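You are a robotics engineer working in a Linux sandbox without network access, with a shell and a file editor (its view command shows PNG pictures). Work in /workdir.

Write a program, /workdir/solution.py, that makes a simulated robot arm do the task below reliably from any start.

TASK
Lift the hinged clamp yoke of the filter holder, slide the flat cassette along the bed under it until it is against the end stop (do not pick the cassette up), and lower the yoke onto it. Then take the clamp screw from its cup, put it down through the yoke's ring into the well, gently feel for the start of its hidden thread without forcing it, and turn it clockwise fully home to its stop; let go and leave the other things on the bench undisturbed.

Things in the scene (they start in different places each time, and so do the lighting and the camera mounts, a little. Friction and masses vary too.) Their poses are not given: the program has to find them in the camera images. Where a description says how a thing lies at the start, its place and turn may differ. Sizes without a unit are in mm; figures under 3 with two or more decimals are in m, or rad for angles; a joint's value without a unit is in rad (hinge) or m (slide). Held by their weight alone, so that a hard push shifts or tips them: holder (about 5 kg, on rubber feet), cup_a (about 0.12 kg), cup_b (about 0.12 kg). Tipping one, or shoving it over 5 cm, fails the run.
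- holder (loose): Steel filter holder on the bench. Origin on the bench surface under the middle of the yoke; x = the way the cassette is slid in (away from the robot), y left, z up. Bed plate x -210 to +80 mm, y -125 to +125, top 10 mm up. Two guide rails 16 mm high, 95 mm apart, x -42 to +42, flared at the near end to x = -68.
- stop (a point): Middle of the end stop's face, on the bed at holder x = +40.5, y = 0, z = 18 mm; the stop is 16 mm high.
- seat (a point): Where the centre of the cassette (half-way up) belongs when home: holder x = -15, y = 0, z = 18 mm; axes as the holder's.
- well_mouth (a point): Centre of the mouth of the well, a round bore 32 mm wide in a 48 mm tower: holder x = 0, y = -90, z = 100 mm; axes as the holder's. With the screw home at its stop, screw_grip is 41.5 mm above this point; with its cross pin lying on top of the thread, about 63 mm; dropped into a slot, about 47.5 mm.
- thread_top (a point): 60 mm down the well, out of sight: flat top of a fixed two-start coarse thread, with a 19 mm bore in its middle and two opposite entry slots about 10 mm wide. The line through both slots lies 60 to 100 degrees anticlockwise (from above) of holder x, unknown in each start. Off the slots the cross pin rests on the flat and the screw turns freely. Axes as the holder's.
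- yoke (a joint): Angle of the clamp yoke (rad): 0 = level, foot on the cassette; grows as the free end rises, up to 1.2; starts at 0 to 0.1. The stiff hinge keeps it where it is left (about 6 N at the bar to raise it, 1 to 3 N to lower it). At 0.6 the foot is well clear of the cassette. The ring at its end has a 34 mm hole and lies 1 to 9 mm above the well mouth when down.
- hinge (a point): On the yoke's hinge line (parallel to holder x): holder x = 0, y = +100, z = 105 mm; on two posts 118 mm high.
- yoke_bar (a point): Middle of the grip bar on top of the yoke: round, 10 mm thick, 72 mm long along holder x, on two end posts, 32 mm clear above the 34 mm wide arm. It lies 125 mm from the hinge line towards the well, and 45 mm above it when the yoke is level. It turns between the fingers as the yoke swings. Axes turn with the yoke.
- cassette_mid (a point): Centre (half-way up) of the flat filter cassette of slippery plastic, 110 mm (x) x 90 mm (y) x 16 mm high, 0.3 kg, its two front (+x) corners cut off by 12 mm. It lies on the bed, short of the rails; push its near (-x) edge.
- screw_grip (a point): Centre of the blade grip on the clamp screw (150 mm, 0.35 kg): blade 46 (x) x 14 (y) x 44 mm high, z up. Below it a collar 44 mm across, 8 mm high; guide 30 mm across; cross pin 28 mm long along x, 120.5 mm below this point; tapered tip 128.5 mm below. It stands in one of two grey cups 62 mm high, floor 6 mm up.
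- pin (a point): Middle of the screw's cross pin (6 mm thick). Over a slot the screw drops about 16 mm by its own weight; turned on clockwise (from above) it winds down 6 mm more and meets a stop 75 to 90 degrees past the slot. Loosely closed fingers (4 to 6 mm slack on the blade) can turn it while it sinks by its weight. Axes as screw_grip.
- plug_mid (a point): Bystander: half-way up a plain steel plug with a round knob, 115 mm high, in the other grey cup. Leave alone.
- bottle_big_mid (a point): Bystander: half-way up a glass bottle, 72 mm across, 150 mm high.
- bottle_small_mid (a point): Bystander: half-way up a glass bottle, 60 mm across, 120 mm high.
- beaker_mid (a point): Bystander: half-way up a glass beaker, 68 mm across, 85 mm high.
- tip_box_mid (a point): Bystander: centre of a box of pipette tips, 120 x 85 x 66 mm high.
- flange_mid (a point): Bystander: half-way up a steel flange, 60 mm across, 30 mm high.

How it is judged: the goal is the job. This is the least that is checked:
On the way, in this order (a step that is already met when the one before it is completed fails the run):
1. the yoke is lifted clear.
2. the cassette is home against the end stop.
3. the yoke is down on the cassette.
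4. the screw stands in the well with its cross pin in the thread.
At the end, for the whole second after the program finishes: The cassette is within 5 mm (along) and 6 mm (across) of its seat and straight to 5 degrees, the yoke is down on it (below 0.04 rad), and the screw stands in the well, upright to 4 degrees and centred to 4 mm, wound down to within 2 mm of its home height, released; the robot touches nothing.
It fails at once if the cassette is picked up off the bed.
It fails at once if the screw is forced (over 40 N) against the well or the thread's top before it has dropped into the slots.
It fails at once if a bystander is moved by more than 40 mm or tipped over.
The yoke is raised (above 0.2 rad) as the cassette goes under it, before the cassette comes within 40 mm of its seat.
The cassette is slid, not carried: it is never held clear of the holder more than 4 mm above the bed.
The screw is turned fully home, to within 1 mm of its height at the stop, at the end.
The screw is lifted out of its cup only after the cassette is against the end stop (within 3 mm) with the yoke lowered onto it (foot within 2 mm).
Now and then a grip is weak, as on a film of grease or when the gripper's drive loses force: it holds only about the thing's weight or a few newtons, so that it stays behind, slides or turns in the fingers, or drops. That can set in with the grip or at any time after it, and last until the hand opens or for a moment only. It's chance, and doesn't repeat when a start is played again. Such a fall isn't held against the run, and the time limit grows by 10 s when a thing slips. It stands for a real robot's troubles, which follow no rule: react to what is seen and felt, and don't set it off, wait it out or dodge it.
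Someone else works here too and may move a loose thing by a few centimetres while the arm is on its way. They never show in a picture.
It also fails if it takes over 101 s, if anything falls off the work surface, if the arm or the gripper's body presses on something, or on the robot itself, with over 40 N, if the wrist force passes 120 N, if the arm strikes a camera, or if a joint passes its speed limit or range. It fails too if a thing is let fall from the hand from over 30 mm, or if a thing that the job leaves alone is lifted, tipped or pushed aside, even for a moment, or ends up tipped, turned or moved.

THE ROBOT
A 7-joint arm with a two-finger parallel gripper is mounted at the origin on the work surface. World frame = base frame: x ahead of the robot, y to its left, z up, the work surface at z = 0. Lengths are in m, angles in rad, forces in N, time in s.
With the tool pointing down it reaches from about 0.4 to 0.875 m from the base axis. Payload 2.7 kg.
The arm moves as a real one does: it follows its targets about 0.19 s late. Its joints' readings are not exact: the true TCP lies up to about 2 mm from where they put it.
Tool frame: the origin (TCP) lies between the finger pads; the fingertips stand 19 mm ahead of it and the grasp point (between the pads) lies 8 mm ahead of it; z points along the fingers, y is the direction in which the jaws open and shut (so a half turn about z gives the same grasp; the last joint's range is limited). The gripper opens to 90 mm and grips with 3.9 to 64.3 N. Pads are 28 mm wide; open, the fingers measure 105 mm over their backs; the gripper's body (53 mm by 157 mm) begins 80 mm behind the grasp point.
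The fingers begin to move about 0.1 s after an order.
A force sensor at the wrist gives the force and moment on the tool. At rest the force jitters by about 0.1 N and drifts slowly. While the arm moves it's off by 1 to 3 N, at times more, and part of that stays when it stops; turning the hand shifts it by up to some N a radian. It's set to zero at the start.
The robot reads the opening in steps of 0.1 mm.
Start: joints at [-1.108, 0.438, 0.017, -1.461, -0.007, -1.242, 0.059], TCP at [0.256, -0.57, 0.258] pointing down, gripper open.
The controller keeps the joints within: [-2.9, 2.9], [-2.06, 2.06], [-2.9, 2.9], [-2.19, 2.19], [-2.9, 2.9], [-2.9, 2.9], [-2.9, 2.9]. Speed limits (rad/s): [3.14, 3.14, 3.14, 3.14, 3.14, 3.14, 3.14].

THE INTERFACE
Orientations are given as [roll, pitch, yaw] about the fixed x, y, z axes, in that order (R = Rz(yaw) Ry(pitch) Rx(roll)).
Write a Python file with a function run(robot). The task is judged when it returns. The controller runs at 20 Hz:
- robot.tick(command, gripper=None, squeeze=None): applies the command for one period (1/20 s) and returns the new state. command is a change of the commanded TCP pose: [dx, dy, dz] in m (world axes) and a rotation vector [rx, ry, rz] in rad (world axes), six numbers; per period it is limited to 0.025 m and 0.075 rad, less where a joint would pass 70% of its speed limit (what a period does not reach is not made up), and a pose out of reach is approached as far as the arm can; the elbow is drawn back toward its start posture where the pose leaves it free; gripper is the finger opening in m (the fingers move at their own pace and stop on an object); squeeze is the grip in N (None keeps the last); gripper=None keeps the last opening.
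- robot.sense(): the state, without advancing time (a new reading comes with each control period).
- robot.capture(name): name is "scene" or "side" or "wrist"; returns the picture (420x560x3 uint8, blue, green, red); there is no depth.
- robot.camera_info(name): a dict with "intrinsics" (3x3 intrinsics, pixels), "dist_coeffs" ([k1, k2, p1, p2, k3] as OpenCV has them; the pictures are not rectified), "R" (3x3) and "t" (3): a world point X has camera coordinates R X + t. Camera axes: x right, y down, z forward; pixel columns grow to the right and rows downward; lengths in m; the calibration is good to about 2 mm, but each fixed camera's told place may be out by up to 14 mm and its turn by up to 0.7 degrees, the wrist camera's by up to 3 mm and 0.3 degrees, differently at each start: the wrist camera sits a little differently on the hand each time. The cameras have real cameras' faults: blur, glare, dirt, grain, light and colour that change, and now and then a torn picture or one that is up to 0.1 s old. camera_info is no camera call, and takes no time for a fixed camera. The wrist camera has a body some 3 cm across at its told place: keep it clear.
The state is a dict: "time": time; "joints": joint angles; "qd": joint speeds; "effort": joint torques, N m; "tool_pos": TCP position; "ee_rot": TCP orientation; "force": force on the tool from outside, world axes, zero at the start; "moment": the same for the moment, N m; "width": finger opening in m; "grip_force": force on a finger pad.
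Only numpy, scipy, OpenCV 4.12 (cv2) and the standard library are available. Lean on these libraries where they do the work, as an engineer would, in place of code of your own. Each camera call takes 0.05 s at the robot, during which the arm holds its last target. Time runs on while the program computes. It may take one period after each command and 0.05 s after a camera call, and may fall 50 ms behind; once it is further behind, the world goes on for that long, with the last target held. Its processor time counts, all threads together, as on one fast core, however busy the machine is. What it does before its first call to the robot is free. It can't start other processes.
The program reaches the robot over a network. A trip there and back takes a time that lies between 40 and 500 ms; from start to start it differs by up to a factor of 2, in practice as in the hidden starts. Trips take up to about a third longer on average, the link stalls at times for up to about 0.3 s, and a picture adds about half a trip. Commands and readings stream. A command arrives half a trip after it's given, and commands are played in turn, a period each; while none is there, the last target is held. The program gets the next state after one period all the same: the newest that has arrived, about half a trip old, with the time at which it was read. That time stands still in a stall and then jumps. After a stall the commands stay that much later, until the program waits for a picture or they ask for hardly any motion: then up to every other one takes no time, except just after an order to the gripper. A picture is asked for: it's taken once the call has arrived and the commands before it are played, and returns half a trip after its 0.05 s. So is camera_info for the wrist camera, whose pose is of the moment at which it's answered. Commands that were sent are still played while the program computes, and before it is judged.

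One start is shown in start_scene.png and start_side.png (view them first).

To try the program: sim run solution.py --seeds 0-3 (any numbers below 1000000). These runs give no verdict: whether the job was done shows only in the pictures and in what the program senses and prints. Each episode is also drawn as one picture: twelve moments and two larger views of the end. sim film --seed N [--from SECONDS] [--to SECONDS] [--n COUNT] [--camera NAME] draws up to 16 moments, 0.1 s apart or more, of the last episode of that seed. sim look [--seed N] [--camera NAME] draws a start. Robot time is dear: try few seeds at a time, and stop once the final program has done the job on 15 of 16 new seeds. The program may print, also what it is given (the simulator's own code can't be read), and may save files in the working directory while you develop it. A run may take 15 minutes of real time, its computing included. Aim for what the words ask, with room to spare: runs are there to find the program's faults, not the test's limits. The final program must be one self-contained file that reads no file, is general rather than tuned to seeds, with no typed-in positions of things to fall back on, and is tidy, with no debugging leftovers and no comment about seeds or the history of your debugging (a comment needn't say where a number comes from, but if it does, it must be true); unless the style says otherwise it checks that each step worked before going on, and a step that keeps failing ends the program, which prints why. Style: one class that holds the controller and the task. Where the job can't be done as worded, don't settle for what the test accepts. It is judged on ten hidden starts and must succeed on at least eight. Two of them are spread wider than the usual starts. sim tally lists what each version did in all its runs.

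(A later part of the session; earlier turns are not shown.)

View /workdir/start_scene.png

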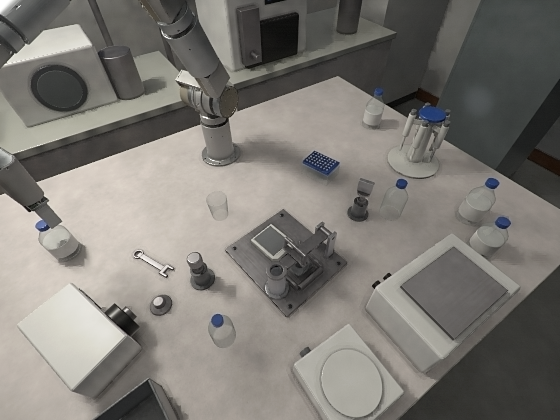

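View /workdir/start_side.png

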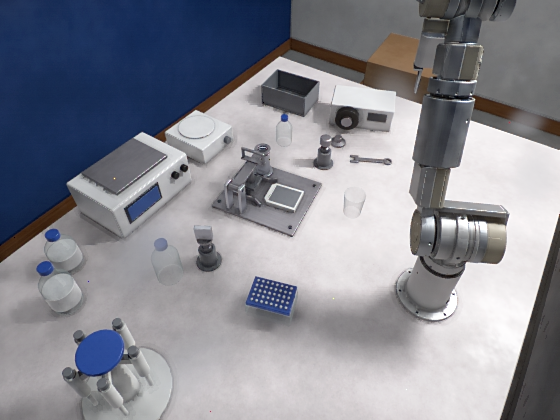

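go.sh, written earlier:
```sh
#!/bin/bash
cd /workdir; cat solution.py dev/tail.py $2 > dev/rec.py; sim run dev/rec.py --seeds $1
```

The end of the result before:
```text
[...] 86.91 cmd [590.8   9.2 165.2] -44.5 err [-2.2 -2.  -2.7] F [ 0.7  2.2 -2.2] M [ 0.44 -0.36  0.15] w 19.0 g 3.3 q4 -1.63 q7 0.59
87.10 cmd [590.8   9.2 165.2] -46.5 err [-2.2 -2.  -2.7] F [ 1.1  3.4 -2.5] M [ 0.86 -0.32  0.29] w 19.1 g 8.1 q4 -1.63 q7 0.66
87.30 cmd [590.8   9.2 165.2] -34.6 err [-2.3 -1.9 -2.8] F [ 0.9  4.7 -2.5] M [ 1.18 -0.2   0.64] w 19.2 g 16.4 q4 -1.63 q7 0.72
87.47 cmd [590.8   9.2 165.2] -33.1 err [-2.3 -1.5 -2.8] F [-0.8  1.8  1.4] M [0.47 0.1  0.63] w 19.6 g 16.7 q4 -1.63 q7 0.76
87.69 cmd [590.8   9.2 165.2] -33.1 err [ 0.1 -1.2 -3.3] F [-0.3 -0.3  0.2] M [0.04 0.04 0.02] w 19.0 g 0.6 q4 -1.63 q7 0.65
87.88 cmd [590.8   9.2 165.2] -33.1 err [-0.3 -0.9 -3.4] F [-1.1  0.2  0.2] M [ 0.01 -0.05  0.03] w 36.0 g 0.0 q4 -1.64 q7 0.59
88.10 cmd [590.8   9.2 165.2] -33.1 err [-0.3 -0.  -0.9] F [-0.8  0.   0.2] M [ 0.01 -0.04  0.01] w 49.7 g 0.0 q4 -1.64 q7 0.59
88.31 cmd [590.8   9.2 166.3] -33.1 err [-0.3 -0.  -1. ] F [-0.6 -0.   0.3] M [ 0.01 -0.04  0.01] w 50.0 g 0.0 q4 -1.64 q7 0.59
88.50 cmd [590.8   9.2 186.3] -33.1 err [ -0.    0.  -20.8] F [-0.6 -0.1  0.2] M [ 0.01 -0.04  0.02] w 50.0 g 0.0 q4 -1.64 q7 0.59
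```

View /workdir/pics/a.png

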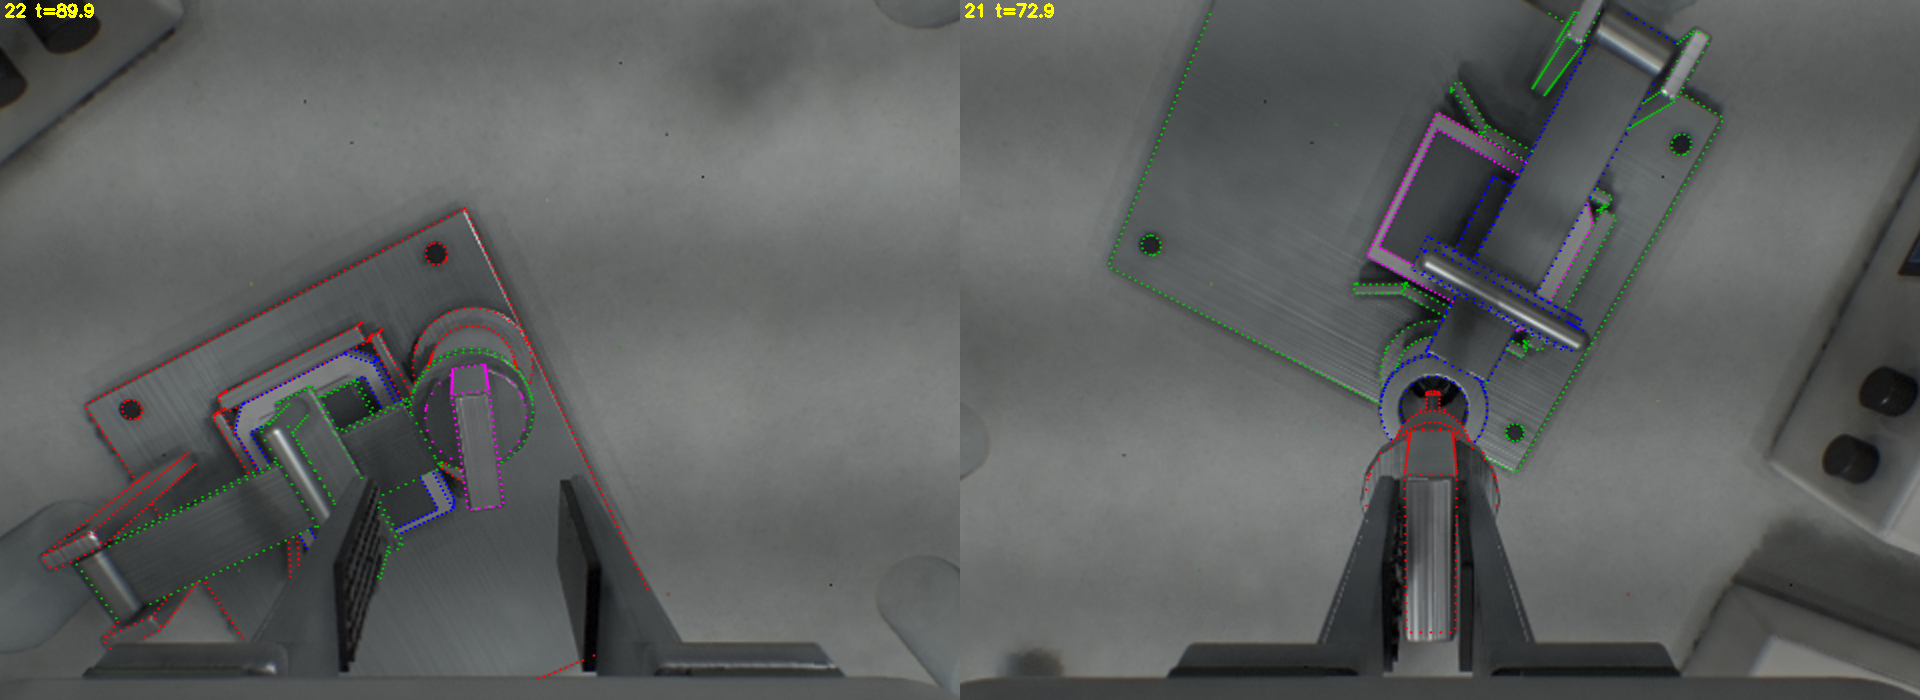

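```bash
cd /workdir && cat > dev/inj3.py <<'EOF'
def DEV(task):
    import inspect
    real = task.robot; S = dict(bar=0, push=0)
    class Cut(Exception): pass
    class P:
        def __getattr__(s, n): return getattr(real, n)
        def tick(s, c, gripper=None, squeeze=None):
            f = inspect.currentframe(); names = []
            while f: names.append(f.f_code.co_name); f = f.f_back
            if 'swing_yoke' in names and S['bar'] < 2 and task.q[2] > 0.185: S['bar'] = 1; gripper = 0.03
            elif S['bar'] == 1: S['bar'] = 2
            return real.tick(c, gripper=gripper, squeeze=squeeze)
    task.robot = P()
    pa, tk = task.push_along, task.tick
    def push(*a):
        if S['push']: return pa(*a)
        S['push'] = 1; n = [0]
        def t(q=None):
            n[0] += 1
            if n[0] > 22: raise Cut
            tk(q)
        task.tick = t
        try: return pa(*a)
        except Cut: return False
        finally: task.tick = tk
    task.push_along = push
EOF
cat > dev/inj4.py <<'EOF'
def DEV(task):
    S = dict(turn=0)
    class Cut(Exception): pass
    sv, ts, tk = task.survey, task.turn_screw, task.tick
    def survey():
        sv(); task.cups = []
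    def turn():
        if S['turn']: return ts()
        S['turn'] = 1; y0 = task.q[5]
        def t(q=None):
            if y0 - task.q[5] > 0.3: raise Cut
            tk(q)
        task.tick = t
        try: return ts()
        except Cut: return False
        finally: task.tick = tk
    task.survey, task.turn_screw = survey, turn
EOF
dev/go.sh 13 dev/inj3.py 2>&1 | cut -c1-170; dev/go.sh 14 dev/inj4.py 2>&1 | cut -c1-170
```

```text
seed 13: ran (81.0 s, 2.87 s of it while the program computed)
  peaks (forces smoothed over 0.04 s; joint_speed as a share of its limit): {'wrist_N': 21.12, 'joint_speed': 0.44}
  printed:
      3.8 s  bed [ 0.591  0.047 -0.09 ] 0.64
      3.8 s  cup [ 0.372 -0.28   0.    -0.012 -0.014  2.726] 0.60 0.48 0.23 merit 0.85
      3.8 s  cup [0.504 0.29  0.    0.053 0.066 0.42 ] 0.63 0.31 0.50 merit 0.44
      3.8 s  cup [ 0.584 -0.05   0.    -0.033 -0.036  0.775] 0.41 0.27 0.37 merit 0.31
      3.8 s  cup [ 0.518 -0.551  0.    -0.001 -0.     1.137] 0.23 0.21 0.03 merit 0.42
      3.8 s  cup [ 0.596  0.169 -0.     0.113  0.082  0.352] 0.33 0.34 0.22 merit 0.45
      6.5 s  holder [ 0.5921  0.0487  0.0003 -0.0919  0.0147 -0.1299 -0.009   0.1017] [0.61 0.6  0.79]
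      8.9 s  holder [ 0.592   0.0494  0.0003 -0.0896  0.0152 -0.1298 -0.0088  0.0996] [0.6  0.6  0.73]
     11.5 s  swing_yoke -> False F [ 0.2 -2.6 -2.3] yaw 0
     14.6 s  holder [ 0.5918  0.0483 -0.     -0.087   0.2439 -0.1296 -0.0081  0.0966] [0.61 0.64 0.78]
     14.6 s  the yoke is at 0.24 rad; trying again
     16.4 s  holder [ 0.5918  0.0492  0.0003 -0.0904  0.2418 -0.1296 -0.0088  0.0982] [0.6  0.54 0.74]
     20.1 s  swing_yoke -> False F [ 0.4 -7.1  5.7] yaw 0
     22.6 s  holder [ 0.5923  0.048   0.0006 -0.0894  0.9971 -0.1299 -0.0085  0.0984] [0.62 0.59 0.78]
     22.6 s  the yoke is up
     27.1 s  holder [ 0.5913  0.0506 -0.0004 -0.0847  0.9969 -0.1305 -0.0079  0.0948] [0.61 0.45 0.88]
     30.5 s  the cassette is not home; trying again
     32.7 s  holder [ 0.5922  0.0502 -0.0005 -0.0865  0.9966 -0.0785 -0.0048  0.0781] [0.61 0.49 0.85]
     37.5 s  push_along -> True F [-5.   1.5  2.9] yaw 172
     38.5 s  holder [ 0.592   0.0516 -0.0002 -0.0815  0.9966 -0.0142 -0.0007  0.0144] [0.54 0.   0.63]
     41.9 s  the cassette is home
     44.1 s  holder [ 0.5917  0.0482  0.0006 -0.0869  0.9991 -0.0145 -0.0004  0.0157] [0.65 0.5  0.77]
     49.6 s  swing_yoke -> True F [ 1.  -2.3 12. ] yaw 0
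     52.2 s  holder [ 0.5924  0.0487  0.0003 -0.0915  0.007  -0.0148 -0.0006  0.0192] [0.61 0.63 0.81]
     52.2 s  the yoke is down
     55.0 s  cup [ 0.372 -0.278 -0.    -0.009 -0.003  2.724] 0.63 0.60 0.34 merit 0.89
     56.6 s  cup [ 0.372 -0.278 -0.    -0.008 -0.01   2.71 ] 0.64 0.64 0.41 merit 0.88
     60.4 s  held [ 0.0002 -0.      0.0021] pitch 0.008 False
     64.4 s  held [0.0008 0.     0.0021] pitch 0.006 False
     64.4 s  holder [ 0.5932  0.0511  0.0005 -0.0919 -0.     -0.0155 -0.0004  0.0195] [0.62 0.6  0.82]
     65.6 s  held [0.0003 0.     0.0031] pitch 0.007 False
     65.6 s  holder [ 0.5922  0.0512  0.0004 -0.0909 -0.     -0.0155 -0.0004  0.0196] [0.63 0.58 0.83]
     71.2 s  lower_screw -> 0.06574999999999992 F [ 0.7  0.1 -3.1] yaw 118
     71.2 s  the screw is in the well
     77.1 s  turn_screw -> True F [ 0.6  0.2 -4.2] yaw 0
     79.4 s  holder [ 0.5922  0.0494 -0.0002 -0.0884  0.     -0.0149 -0.0002  0.018 ] [0.65 0.54 0.65]
     79.4 s  inwell 0.0396 10 0.64
     79.4 s  the screw is home
    record 20 cpu 6.6
seed 13 drawn, picture: /workdir/pics/film_23_13.png
1 run
seed 14: ran (75.32 s, 2.83 s of it while the program computed)
  peaks (forces smoothed over 0.04 s; joint_speed as a share of its limit): {'wrist_N': 18.84, 'joint_speed': 0.43}
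  printed:
      3.6 s  bed [ 0.535 -0.084  0.122] 0.54
      3.6 s  cup [ 0.597 -0.379 -0.     0.013 -0.001 -0.023] 0.60 0.57 0.27 merit 0.89
      3.6 s  cup [0.461 0.335 0.    0.111 0.014 0.533] 0.62 0.31 0.57 merit 0.37
      3.6 s  cup [ 0.58   0.33  -0.     0.111 -0.045  2.902] 0.21 0.24 0.07 merit 0.38
      3.6 s  cup [ 0.542 -0.186  0.    -0.093  0.031  2.242] 0.29 0.24 0.40 merit 0.13
      3.6 s  cup [ 0.303  0.291 -0.     0.099  0.058  2.578] 0.40 0.24 0.14 merit 0.51
      6.3 s  holder [ 0.5373 -0.0824  0.0006  0.1281  0.0718 -0.1266  0.0036  0.0152] [0.64 0.59 0.82]
      8.7 s  holder [ 0.5379 -0.0816  0.0014  0.131   0.0728 -0.127   0.0038  0.0133] [0.67 0.57 0.74]
     12.4 s  swing_yoke -> False F [ 4.5 -7.6  9.2] yaw 0
     14.7 s  holder [ 0.5372 -0.0821  0.0013  0.1269  0.9791 -0.1263  0.0033  0.0136] [0.66 0.55 0.79]
     14.7 s  the yoke is up
     18.6 s  holder [ 0.5363 -0.0821  0.0009  0.1291  0.9791 -0.1265  0.0033  0.0153] [0.6  0.48 0.86]
     24.4 s  push_along -> True F [-6.4 -2.   3.1] yaw -180
     25.3 s  holder [ 0.5375 -0.0812  0.0005  0.1278  0.9791 -0.0145 -0.0023 -0.0081] [0.55 0.   0.65]
     28.8 s  the cassette is home
     30.5 s  holder [ 0.5372 -0.0823  0.0012  0.1267  0.9802 -0.0148 -0.002  -0.0027] [0.62 0.44 0.8 ]
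     36.0 s  swing_yoke -> True F [-5.1  5.8  8.3] yaw 0
     38.7 s  holder [ 0.5377 -0.082   0.001   0.1277  0.0059 -0.0149 -0.0017 -0.0044] [0.66 0.65 0.84]
     38.7 s  the yoke is down
     41.2 s  cup [ 0.598 -0.379  0.    -0.011  0.017 -0.031] 0.61 0.61 0.28 merit 0.94
     41.2 s  cup [ 0.554 -0.15   0.     0.106  0.001  1.724] 0.35 0.30 0.15 merit 0.50
     41.2 s  cup [ 0.565 -0.269 -0.    -0.045 -0.076  0.082] 0.32 0.25 0.04 merit 0.53
     41.2 s  cup [ 0.483 -0.439  0.    -0.001  0.004  1.256] 0.37 0.25 0.37 merit 0.25
     41.2 s  cup [ 0.494 -0.127  0.     0.094 -0.052 -0.024] 0.28 0.24 0.16 merit 0.36
     43.4 s  cup [ 0.598 -0.378 -0.     0.005 -0.004 -0.039] 0.58 0.62 0.35 merit 0.85
     44.9 s  cup [ 0.598 -0.378  0.    -0.001 -0.007 -0.027] 0.62 0.57 0.28 merit 0.91
     48.4 s  held [-0.0006 -0.      0.0038] pitch 0.007 False
     52.1 s  held [-0.0004 -0.0001  0.0028] pitch 0.009 False
     52.1 s  holder [ 0.5373 -0.0809  0.0006  0.1338 -0.0001 -0.0154 -0.0021 -0.0088] [0.55 0.64 0.82]
     57.9 s  lower_screw -> 0.06574999999999992 F [-0.9 -0.1 -2.7] yaw 118
     57.9 s  the screw is in the well
     61.9 s  holder [ 0.536  -0.081   0.001   0.1291  0.     -0.0146 -0.0017 -0.0055] [0.62 0.54 0.84]
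     61.9 s  inwell 0.0592 -68 0.55
     61.9 s  the screw is not home; taking hold of it again
     71.5 s  turn_screw -> True F [ 1.2  0.1 -6.7] yaw -16
     73.7 s  holder [ 0.5374 -0.0813  0.001   0.1252  0.0001 -0.0147 -0.0019 -0.0024] [0.61 0.44 0.8 ]
     73.7 s  inwell 0.0394 -7 0.48
     73.7 s  the screw is home
    record 21 cpu 6.2
seed 14 drawn, picture: /workdir/pics/film_24_14.png
1 run
```

```bash
cd /workdir && cat > /tmp/e2.py <<'EOF'
exec(open('/workdir/dev/ed.py').read())
between("        self.lift_yoke()\n","    def say(","""        self.lift_yoke()
        self.slide_cassette()
        self.lower_yoke()
        self.bring_screw()
        self.wind_screw()

""")
rep("""lambda angle, landed: angle > 0.8)
""","""lambda angle, landed: angle > 0.8)
        self.say(f"the yoke is up, seen at {self.holder[4]:.2f} rad")
""")
rep("""        self.holder[4] = 0.0
""","""        self.say(f"the yoke is down, seen at {self.holder[4]:.3f} rad")
        self.holder[4] = 0.0
""")
rep("""            if home:
""","""            if home:
                x, y, turn = self.holder[5:]
                self.say(f"the cassette is home, seen {(x - SEAT_X) / MM:+.1f} mm along and {y / MM:+.1f} mm across "
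                         f"from its seat, turned {np.degrees(turn):+.1f} degrees")
""")
rep("""            if height < GRIP_ON_THREAD + 0.014:
""","""            if height < GRIP_ON_THREAD + 0.014:
                self.say("the screw is in the well")
""")
rep("""GRIP_IN_SLOT + 0.006):
                return
""","""GRIP_IN_SLOT + 0.006):
                sight = f"its grip is seen {seen.height / MM:.0f} mm over the well" if seen else "it does not show"
                self.say(f"the screw is home: the stop was felt, and {sight}")
                return
""")
save()
EOF
python /tmp/e2.py; python - <<'EOF'
import ast,re,collections
src=open('/workdir/solution.py').read()
print([ (i+1,len(l)) for i,l in enumerate(src.splitlines()) if len(l)>120])
t=ast.parse(src)
names=[n.name for n in ast.walk(t) if isinstance(n,(ast.FunctionDef,ast.ClassDef))]+[x.id for n in t.body if isinstance(n,ast.Assign) for x in n.targets]
print([n for n in names if len(re.findall(r'\b'+n+r'\b',src))<2])
print([l for l in src.splitlines() if re.search('seed|debug|TODO|open\(',l)])
EOF
sim run solution.py --seeds 100-103
```

```text
[]
['__init__']
[]
seed 100: ran (69.16 s, 2.38 s of it while the program computed)
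  peaks (forces smoothed over 0.04 s; joint_speed as a share of its limit): {'wrist_N': 22.38, 'joint_speed': 0.46}
  printed:
     14.5 s  the yoke is up, seen at 0.97 rad
     28.6 s  the cassette is home, seen +0.4 mm along and -2.1 mm across from its seat, turned -0.1 degrees
     42.1 s  the yoke is down, seen at 0.010 rad
     58.7 s  the screw is in the well
     67.6 s  the screw is home: the stop was felt, and its grip is seen 40 mm over the well
seed 101: ran (66.23 s, 2.17 s of it while the program computed)
  peaks (forces smoothed over 0.04 s; joint_speed as a share of its limit): {'wrist_N': 18.78, 'joint_speed': 0.42}
  printed:
     15.2 s  the yoke is up, seen at 0.95 rad
     25.0 s  the cassette is home, seen +0.0 mm along and +1.5 mm across from its seat, turned -1.0 degrees
     37.7 s  the yoke is down, seen at 0.003 rad
     56.3 s  the screw is in the well
     64.7 s  the screw is home: the stop was felt, and its grip is seen 38 mm over the well
seed 102: ran (69.08 s, 2.42 s of it while the program computed)
  peaks (forces smoothed over 0.04 s; joint_speed as a share of its limit): {'wrist_N': 19.01, 'joint_speed': 0.52}
  printed:
     15.2 s  the yoke is up, seen at 0.96 rad
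     28.8 s  the cassette is home, seen +1.8 mm along and -3.0 mm across from its seat, turned -0.1 degrees
     41.7 s  the yoke is down, seen at 0.010 rad
     58.7 s  the screw is in the well
     67.5 s  the screw is home: the stop was felt, and its grip is seen 46 mm over the well
seed 103: ran (69.79 s, 2.09 s of it while the program computed)
  peaks (forces smoothed over 0.04 s; joint_speed as a share of its limit): {'wrist_N': 16.29, 'joint_speed': 0.43}
  printed:
     15.1 s  the yoke is up, seen at 0.98 rad
     26.4 s  the cassette is home, seen +0.9 mm along and -0.3 mm across from its seat, turned -0.2 degrees
     39.3 s  the yoke is down, seen at 0.005 rad
     57.6 s  the screw is in the well
     68.3 s  the screw is home: the stop was felt, and its grip is seen 37 mm over the well
seed 100 drawn, picture: /workdir/pics/film_28_100.png
seed 101 drawn, picture: /workdir/pics/film_28_101.png
seed 102 drawn, picture: /workdir/pics/film_28_102.png
seed 103 drawn, picture: /workdir/pics/film_28_103.png
4 run
<stdin>:7: SyntaxWarning: invalid escape sequence '\('
```

View /workdir/pics/film_28_102.png

View /workdir/pics/film_28_103.png

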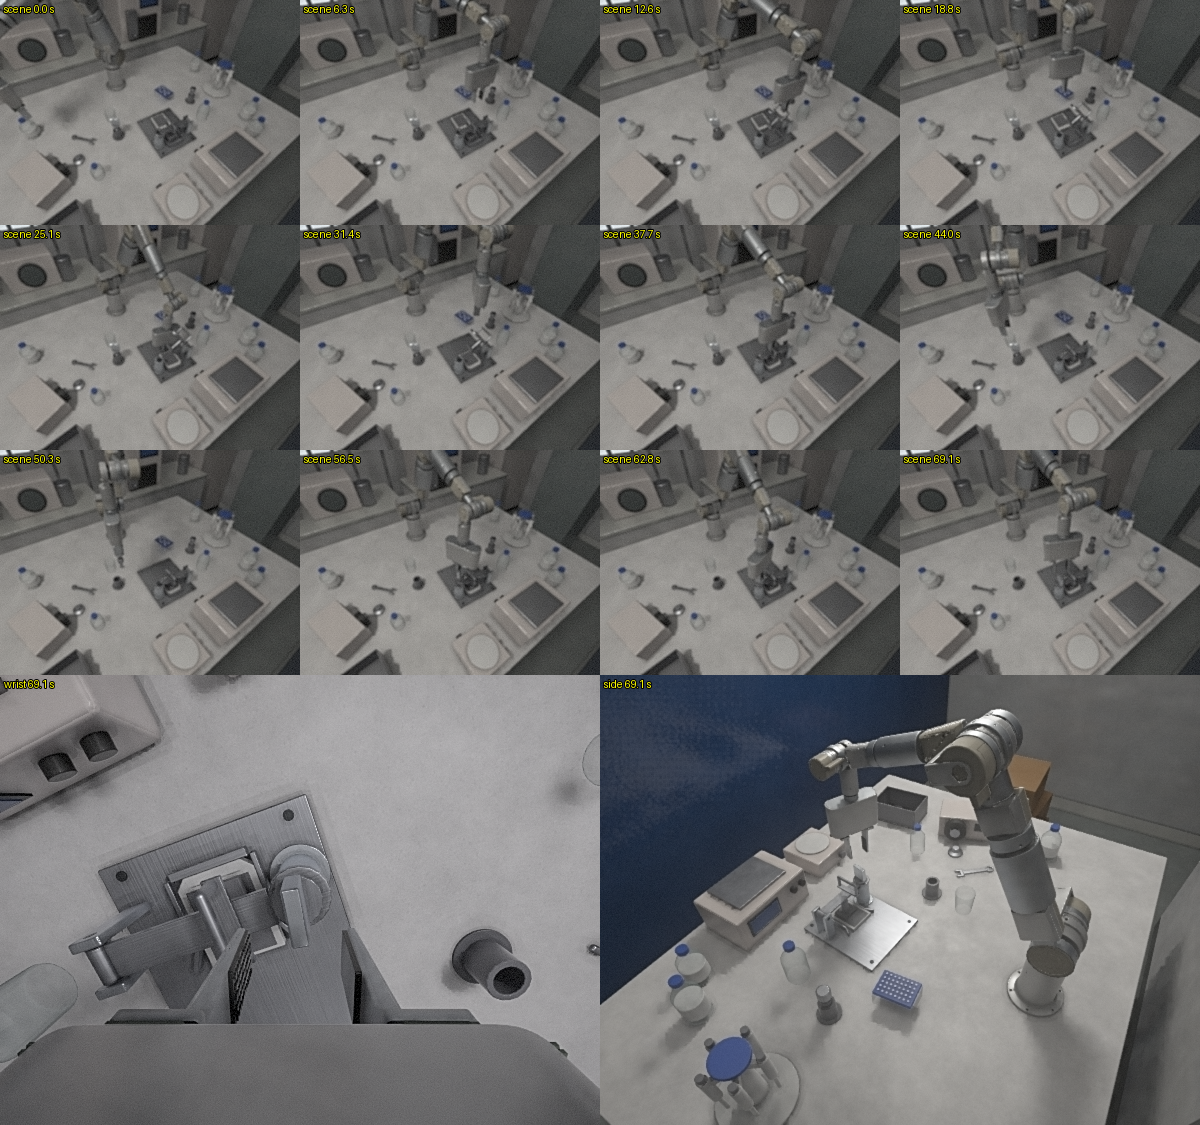

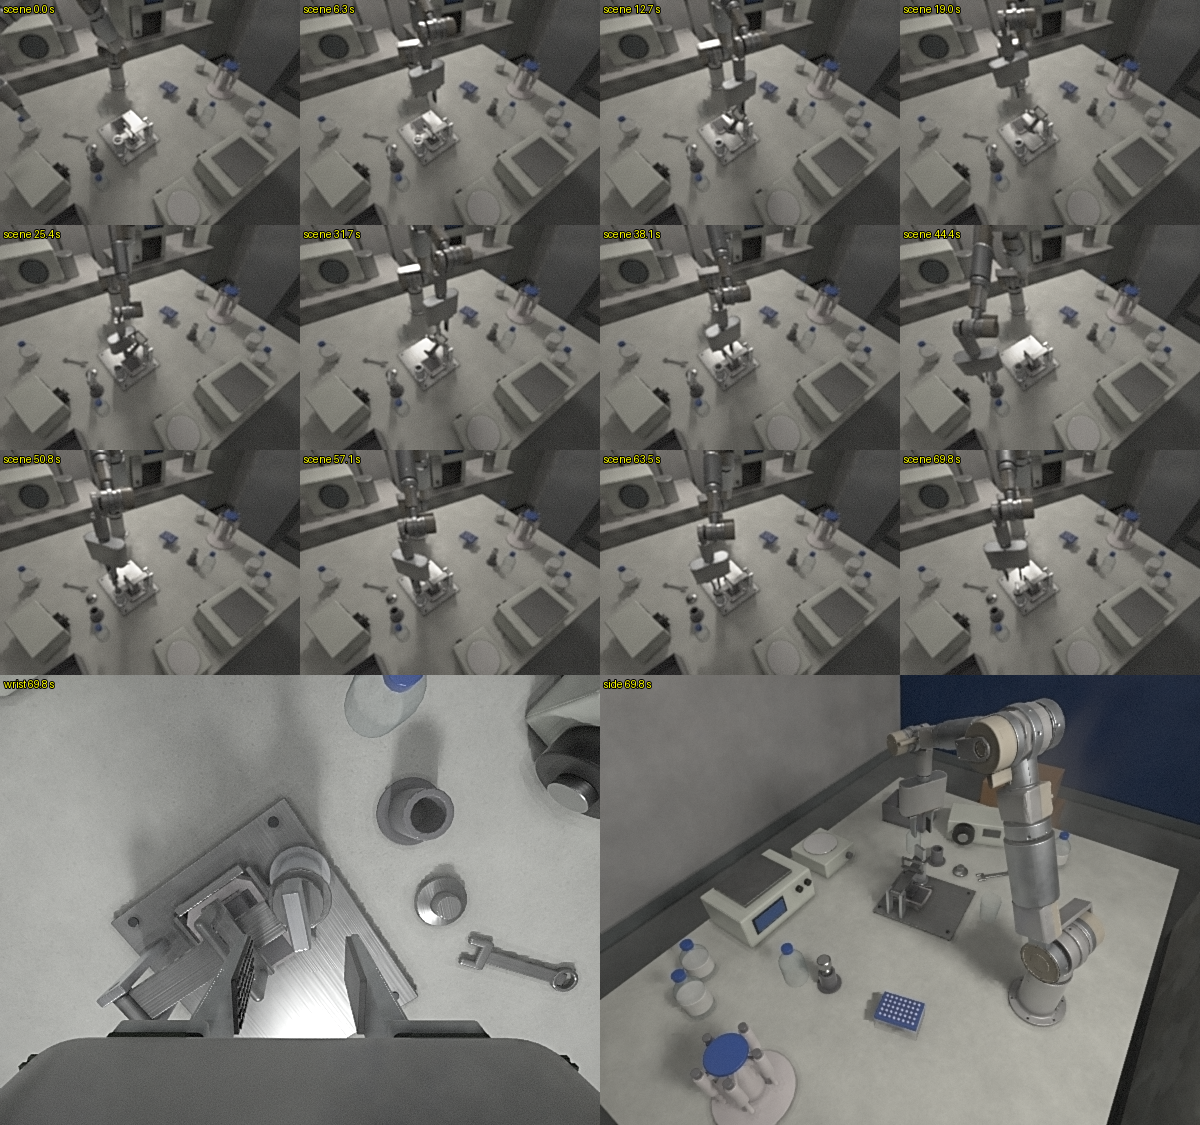

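```bash
cd /workdir/dev && export OPENBLAS_NUM_THREADS=1; python - <<'EOF'
from rv import *
for n in range(3,19):
    R=load(n); V=R['views']
    if len(V)<6 or V[-1]['holder'] is None: continue
    if np.linalg.norm(V[-1]['state']['tool_pos']-V[-2]['state']['tool_pos'])<0.24 or abs(V[-1]['state']['tool_pos'][2]-0.235)>0.01: continue
    out=[]
    for r in V[-3:]:
        v=mk(r); h,s=fit_holder(v,r['holder']); out.append(fit_screw_in_well(v,h))
    o=np.array(out); print(n,'top %.1f'%(o[0,0]*1e3),'sides',(o[1:,0]*1e3).round(1),'mean %.1f'%(o[1:,0].mean()*1e3),np.degrees(o[:,1]).round(),o[:,2].round(2))
print(V[-1]['camera'],V[-1]['K'])
EOF
```

```text
11 top 38.2 sides [38.8 40.5] mean 39.7 [-2. -5. -2.] [0.48 0.56 0.5 ]
12 top 40.5 sides [41.2 40. ] mean 40.6 [-13. -12. -11.] [0.56 0.55 0.59]
13 top 43.3 sides [39.2 42.9] mean 41.0 [-24. -22. -23.] [0.52 0.58 0.46]
14 top 38.1 sides [44.5 42.4] mean 43.4 [ 8.  8. 10.] [0.48 0.48 0.6 ]
15 top 42.6 sides [40.6 41.2] mean 40.9 [-14. -13. -10.] [0.49 0.56 0.52]
16 top 35.2 sides [38.1 38.3] mean 38.2 [7. 7. 8.] [0.58 0.59 0.49]
[[-0.0002 -0.9605 -0.2783  0.0836]
 [ 1.     -0.0006  0.0011  0.0019]
 [-0.0013 -0.2783  0.9605 -0.1602]
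 [ 0.      0.      0.      1.    ]] [[344.2862   0.     277.8462]
 [  0.     343.7613 206.6825]
 [  0.       0.       1.    ]]
```

```bash
cd /workdir/dev && export OPENBLAS_NUM_THREADS=1; cat > t9.py <<'EOF'
from rv import *
import time
def joint(pairs, lean=0.024, sp=0.002):
    depth=0.07
    def scene_for(holder):
        pivot = holder_frame(holder) @ pose(*WELL - (0, 0, depth))
        return lambda x: [(SCREW, pivot @ pose(roll=x[0], pitch=x[1]) @ pose(z=depth + x[2], yaw=x[3]))]
    vs=[(hiding(v, holder_scene(h)[:2]), scene_for(h)) for v,h in pairs]
    def bst(anchors,steps,**o):
        r=[scan(v,sc,anchors,steps,**o) for v,sc in vs]
        return r[0][0][np.argmax(sum(s for _,s in r))]
    x=bst(grid([0],[0],[0.045,0.06],np.arange(18)*np.pi/18), grid(*[span(0.016, 0.016)] * 2, span(0.008, 0.002), span(0.05, 0.05)), slack=2, most=120)
    x=bst([np.r_[0,0,x[2:]]], grid(*[span(lean, 0.004)] * 2, span(0.006, 0.001), span(0.06, 0.03)), slack=1, most=200)
    f=[refine(v,sc,x,(sp,sp,0.005,0.1),(2,1.5,1.5)) for v,sc in vs]
    return x,np.array([a for a,_ in f]),np.array([s[0] for _,s in f])
if __name__=='__main__':
  for n in range(11,17):
    R=load(n); V=R['views']
    pairs=[]
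    for r in V[-2:]:
        v=mk(r); h,s=fit_holder(v,r['holder']); pairs.append((v,h))
    t=time.process_time(); x,f,s=joint(pairs); t=time.process_time()-t
    print(n,x,'h',(f[:,2]*1e3).round(1),'mean %.1f'%(f[:,2].mean()*1e3),s.round(2),'hz',[round(h[2]*1e3,1) for _,h in pairs],'%.2f'%t, [t for _,t in R['notes'] if 'POST' in t])
EOF
python t9.py
```

```text
11 [ 0.004  0.     0.042 -0.05 ] h [41.6 42.3] mean 42.0 [0.51 0.5 ] hz [np.float64(0.2), np.float64(0.3)] 0.26 []
12 [-0.02    0.008   0.041   2.9171] h [40.9 41.1] mean 41.0 [0.46 0.54] hz [np.float64(0.3), np.float64(-0.3)] 0.24 []
13 [-0.016   0.012   0.042   2.7625] h [42.7 42.2] mean 42.5 [0.56 0.46] hz [np.float64(-0.1), np.float64(-0.1)] 0.24 []
14 [-0.02    0.      0.044   0.1745] h [43.  42.3] mean 42.7 [0.5 0.6] hz [np.float64(-0.3), np.float64(-0.5)] 0.22 []
15 [-0.016   0.      0.041   2.9371] h [40.8 42.5] mean 41.7 [0.5  0.49] hz [np.float64(0.4), np.float64(1.0)] 0.23 []
16 [-0.012   0.004   0.041   0.1245] h [41.9 40.4] mean 41.2 [0.58 0.44] hz [np.float64(1.1), np.float64(1.2)] 0.20 []
```

```bash
cd /workdir && cat > /tmp/e3.py <<'EOF'
exec(open('/workdir/dev/ed.py').read())
between("def fit_screw_in_well(","# ---------------------------------------------------------------- controller",'''def well_scene(holder):
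    """A scene with x: the screw's lean about the holder's x and y, its grip's height over the mouth, its angle."""
    depth = 0.07    # it can rock a little about a point this far down the well
    pivot = holder_frame(holder) @ pose(*WELL - (0, 0, depth))
    return lambda x: [(SCREW, pivot @ pose(roll=x[0], pitch=x[1]) @ pose(z=depth + x[2], yaw=x[3]))]


def fit_screw_in_well(sights):
    """From several (view, holder): the screw's grip height over the mouth, its angle, and the support."""
    cases = [(hiding(view, holder_scene(holder)[:2]), well_scene(holder)) for view, holder in sights]

    def best_in_all(anchors, steps, **options):
        tried, scores = zip(*[scan(*case, anchors, steps, **options) for case in cases])
        return tried[0][np.argmax(sum(scores))]

    x = best_in_all(grid([0], [0], [0.045, 0.06], np.arange(18) * np.pi / 18),
                    grid(*[span(0.016, 0.016)] * 2, span(0.008, 0.002), span(0.05, 0.05)), most=120)
    x = best_in_all([(0, 0, *x[2:])], grid(*[span(0.024, 0.004)] * 2, span(0.006, 0.001), span(0.06, 0.03)), slack=1)
    fits, supports = zip(*[refine(*case, x, (0.002, 0.002, 0.005, 0.1), (2, 1.5, 1.5)) for case in cases])
    return *np.mean(fits, 0)[2:], np.mean(supports)


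''')
between("    def over_well(","    def reach_for_blade",'''    def over_well(self, height, yaw=None):
        return self.on_holder(WELL + (0, 0, height), self.q[5] - self.holder[3] if yaw is None else yaw)

    def see_screw_in_well(self):
        """Rise and look from both sides: the screw's grip height and angle in the well, or None if it is not there."""
        sights = []
        for side in (-1, 1):
            aside = shift(*apply(pose(yaw=self.q[5]), (-0.05, 0.12 * side, 0)))
            self.travel(self.at_height(max(self.q[2], 0.235)), self.over_well(0.14) + aside, speed=0.3)
            view = self.look()
            self.see_holder(view=view)
            sights.append((view, self.holder))
        height, angle, support = fit_screw_in_well(sights)
        return SimpleNamespace(height=height, angle=angle) if support > 0.35 else None

''')
between("    def wind_screw(","\n\ndef run(",'''    def wind_screw(self):
        """Find the slots, wind the screw home and let go of it."""
        stopped = self.turn_screw()
        for tries_left in reversed(range(TRIES)):
            self.set_fingers(BLADE_OPENING)
            seen = self.see_screw_in_well()
            sight = f"its grip is seen {seen.height / MM:.1f} mm over the well" if seen else "it does not show"
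            if stopped and seen and seen.height < GRIP_AT_HOME + 0.003:
                self.say(f"the screw is home: the stop was felt, and {sight}")
                return
            if not tries_left or (stopped and self.state["time"] > TIME_LIMIT - WINDING_TIME):
                raise RuntimeError(f"the screw will not wind home: {sight}")
            self.say(f"the screw may not be home: {sight}; trying again")
            if seen and self.reach_for_blade(seen.angle):
                stopped = self.turn_screw()
''')
rep("GRIP_IN_SLOT = 0.0475\n","GRIP_AT_HOME = 0.0415\n")
rep("TRIES = 4\n","TRIES = 4\nTIME_LIMIT = 101.0\n")
rep("BACKLASH = np.radians(15)       # ... which lets the hand lead the blade by this\n","BACKLASH = np.radians(15)       # ... which lets the hand lead the blade by this\nWINDING_TIME = 20.0             # to take hold of the screw again, turn it and look\n")
save()
EOF
python /tmp/e3.py; awk 'length>120' solution.py; export OPENBLAS_NUM_THREADS=1; cd dev; python - <<'EOF'
from rv import *
# empty well / on-thread pictures, one view only: support must separate them
for n,i in ((19,15),(19,22),(21,-2),(21,-1),(20,-1),(19,10),(20,10)):
    R=load(n); r=R['views'][i]; v=mk(r); h,s=fit_holder(v,r['holder']); print(n,i,round(r['state']['time']),np.round(fit_screw_in_well([(v,h)]),4))
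EOF
cd ..; dev/go.sh 102 2>&1 | grep -v ' cup ' | cut -c1-170 | tail -14
```

```text
19 15 58 [0.0502 1.6326 0.2341]
19 22 90 [0.0354 2.8018 0.5367]
21 -2 62 [0.0546 1.9789 0.5333]
21 -1 74 [0.0346 3.0404 0.5285]
20 -1 79 [0.0378 0.1697 0.6107]
19 10 43 [0.0478 0.6984 0.2202]
20 10 39 [ 0.031 -0.11   0.   ]
     51.9 s  held [-0.0014  0.0001  0.0029] pitch 0.008 False
     51.9 s  holder [ 0.6413  0.0504  0.0006 -0.0709  0.     -0.0151 -0.0023  0.0028] [0.58 0.59 0.76]
     53.1 s  held [-0.0017  0.0001  0.0039] pitch 0.008 False
     53.1 s  holder [ 0.6414  0.0504  0.0006 -0.0712  0.     -0.0151 -0.0024  0.0015] [0.58 0.57 0.75]
     58.7 s  lower_screw -> 0.06574999999999992 F [-0.3 -0.1 -3.4] yaw 118
     58.7 s  the screw is in the well
     65.5 s  turn_screw -> True F [-0.3  1.2  0.4] yaw -20
     68.4 s  holder [ 0.6411  0.0493  0.0001 -0.0693  0.     -0.0148 -0.0021 -0.0005] [0.66 0.39 0.76]
     70.3 s  holder [ 0.6405  0.0483  0.0001 -0.0717  0.     -0.0146 -0.0023  0.0002] [0.59 0.46 0.8 ]
     70.3 s  inwell 0.0429 173 0.49
     70.3 s  the screw is home: the stop was felt, and its grip is seen 42.9 mm over the well
    record 22 cpu 5.8
seed 102 drawn, picture: /workdir/pics/film_29_102.png
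1 run
```

```bash
cd /workdir/dev && export OPENBLAS_NUM_THREADS=1; python - <<'EOF'
from rv import *
R=load(22); V=R['views'][-2:]
S=[(mk(r),None) for r in V]; S=[(v,fit_holder(v,v.rec['holder'])[0]) for v,_ in S]
for pl,x,s in V[0]['fits']+V[1]['fits']: print(x,s)
ims=[]
for r in V:
    v=mk(r); pl=fitted(r) ; 
    T=[T for m,T in pl if m is SCREW]
    ims.append(draw(v,pl,2,(0,560,0,350)))
sheet(ims,2)
EOF
python rv.py 22 t 63.5 66.3 2 | cut -c1-150
```

View /workdir/pics/a.png

```text
[ 0.6411  0.0493  0.0001 -0.0693  0.     -0.0148 -0.0021 -0.0005] [0.6641 0.3916 0.7559]
[-0.0161  0.0044  0.0431  3.0353] [0.4815]
[ 0.6405  0.0483  0.0001 -0.0717  0.     -0.0146 -0.0023  0.0002] [0.5882 0.4637 0.8041]
[-0.0157  0.0041  0.0428  3.0166] [0.497]
63.55 cmd [635.  -39.3 165.6] -0.9 err [-1.7 -2.9 -2.7] F [-0.2  0.3  0. ] M [ 0.01 -0.   -0.  ] w 19.0 g 0.2 q4 -1.50 q7 -0.21
63.67 cmd [635.  -39.3 165.6] -2.9 err [-1.6 -2.9 -2.7] F [ 0.5 -0.1 -0.3] M [ 0.01 -0.01  0.  ] w 19.0 g 0.0 q4 -1.50 q7 -0.16
63.77 cmd [635.  -39.3 165.6] -4.9 err [-1.6 -2.9 -2.7] F [-0.2  0.2 -0.3] M [0. 0. 0.] w 19.0 g 0.0 q4 -1.50 q7 -0.13
63.87 cmd [635.  -39.3 165.6] -6.9 err [-1.7 -3.  -2.7] F [-0.6 -0.4 -0.3] M [ 0.01 -0.   -0.  ] w 19.0 g 0.0 q4 -1.50 q7 -0.09
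63.97 cmd [635.  -39.3 165.6] -8.9 err [-1.7 -3.  -2.7] F [-0.6 -0.1 -0.5] M [ 0.01  0.   -0.01] w 19.0 g 0.0 q4 -1.50 q7 -0.06
64.07 cmd [635.  -39.3 165.6] -10.9 err [-1.7 -3.  -2.7] F [-0.3 -0.  -0.2] M [0. 0. 0.] w 19.0 g 0.0 q4 -1.50 q7 -0.02
64.17 cmd [635.  -39.3 165.6] -12.9 err [-1.7 -3.  -2.7] F [-0.2  0.1 -0.3] M [ 0.01 -0.   -0.01] w 19.0 g 0.0 q4 -1.50 q7 0.01
64.27 cmd [635.  -39.3 165.6] -14.9 err [-1.7 -3.  -2.7] F [-0.7 -0.5 -0.4] M [ 0. -0. -0.] w 19.0 g 0.0 q4 -1.50 q7 0.05
64.37 cmd [635.  -39.3 165.6] -16.9 err [-1.7 -2.9 -2.7] F [-0.4  0.6  0.3] M [ 0.01 -0.    0.01] w 19.0 g 0.0 q4 -1.50 q7 0.08
64.47 cmd [635.  -39.3 165.6] -18.9 err [-1.7 -3.  -2.7] F [-0.3  0.4 -0.3] M [ 0.01 -0.    0.  ] w 19.0 g 0.0 q4 -1.50 q7 0.12
64.57 cmd [635.  -39.3 165.6] -20.9 err [-1.7 -3.  -2.7] F [-0.4  0.2 -0.1] M [ 0.03  0.01 -0.  ] w 19.0 g 0.1 q4 -1.50 q7 0.15
64.67 cmd [635.  -39.3 165.6] -22.9 err [-1.7 -2.9 -2.7] F [-0.2  0.2  0.2] M [0.1  0.02 0.01] w 19.0 g 0.2 q4 -1.50 q7 0.19
64.75 cmd [635.  -39.3 165.6] -24.9 err [-1.7 -3.  -2.7] F [ 0.2  0.1 -0.7] M [0.05 0.03 0.01] w 19.0 g 0.4 q4 -1.50 q7 0.22
64.87 cmd [635.  -39.3 165.6] -26.9 err [-1.7 -2.9 -2.7] F [-0.5  0.8 -0.2] M [0.11 0.03 0.04] w 19.0 g 0.9 q4 -1.50 q7 0.26
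64.97 cmd [635.  -39.3 165.6] -28.9 err [-1.7 -2.9 -2.7] F [-0.5  1.1 -0.6] M [0.2  0.05 0.06] w 19.0 g 1.5 q4 -1.50 q7 0.29
65.07 cmd [635.  -39.3 165.6] -30.9 err [-1.7 -2.9 -2.8] F [-0.6  1.2 -0.5] M [0.27 0.1  0.11] w 19.0 g 3.0 q4 -1.50 q7 0.33
65.17 cmd [635.  -39.3 165.6] -32.9 err [-1.7 -2.9 -2.8] F [-0.6  1.5 -0.9] M [0.34 0.16 0.21] w 19.1 g 5.3 q4 -1.50 q7 0.36
65.27 cmd [635.  -39.3 165.6] -33.9 err [-1.7 -2.9 -2.8] F [-0.7  2.1 -0.7] M [0.37 0.17 0.33] w 19.1 g 9.0 q4 -1.50 q7 0.40
65.37 cmd [635.  -39.3 165.6] -32.2 err [-1.7 -2.8 -2.8] F [-1.   2.  -0.4] M [0.42 0.25 0.53] w 19.2 g 13.6 q4 -1.50 q7 0.43
65.47 cmd [635.  -39.3 165.6] -25.4 err [-1.9 -2.9 -2.7] F [-0.4  1.7 -1.2] M [ 0.35 -0.1   0.65] w 19.3 g 17.1 q4 -1.50 q7 0.46
65.57 cmd [635.  -39.3 165.6] -23.7 err [-1.7 -2.1 -2.8] F [-0.7  0.7  5.8] M [0.14 0.11 0.49] w 19.3 g 13.4 q4 -1.50 q7 0.46
65.67 cmd [635.  -39.3 165.6] -23.7 err [-0.3 -1.2 -3.1] F [-1.2  0.7  4. ] M [0.08 0.21 0.11] w 19.1 g 4.0 q4 -1.50 q7 0.42
65.77 cmd [635.  -39.3 165.6] -23.7 err [ 1.1 -0.3 -3. ] F [-0.6 -0.1 -0.3] M [0.01 0.01 0.  ] w 21.0 g 0.0 q4 -1.50 q7 0.38
65.87 cmd [635.  -39.3 165.6] -23.7 err [ 1.3 -0.4 -2.7] F [-0.2  0.  -0.2] M [ 0.   -0.01 -0.  ] w 31.1 g 0.0 q4 -1.50 q7 0.36
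65.97 cmd [635.  -39.3 165.6] -23.7 err [ 0.4 -0.2 -2. ] F [-0.3 -0.3 -0.1] M [-0.    0.   -0.01] w 43.9 g 0.0 q4 -1.51 q7 0.35
66.07 cmd [635.  -39.3 165.6] -23.7 err [ 0.  -0.  -1.1] F [-0.2  0.  -0.2] M [ 0.  0. -0.] w 49.1 g 0.0 q4 -1.51 q7 0.35
66.16 cmd [635.  -39.3 165.6] -23.7 err [-0.2  0.  -0.4] F [-0.1 -0.1 -0.1] M [ 0.  0. -0.] w 49.9 g 0.0 q4 -1.51 q7 0.35
66.25 cmd [635.  -39.3 165.9] -23.7 err [-0.1  0.1 -0.3] F [-0.2  0.3 -0.1] M [ 0.   -0.01  0.01] w 50.0 g 0.0 q4 -1.51 q7 0.35
```

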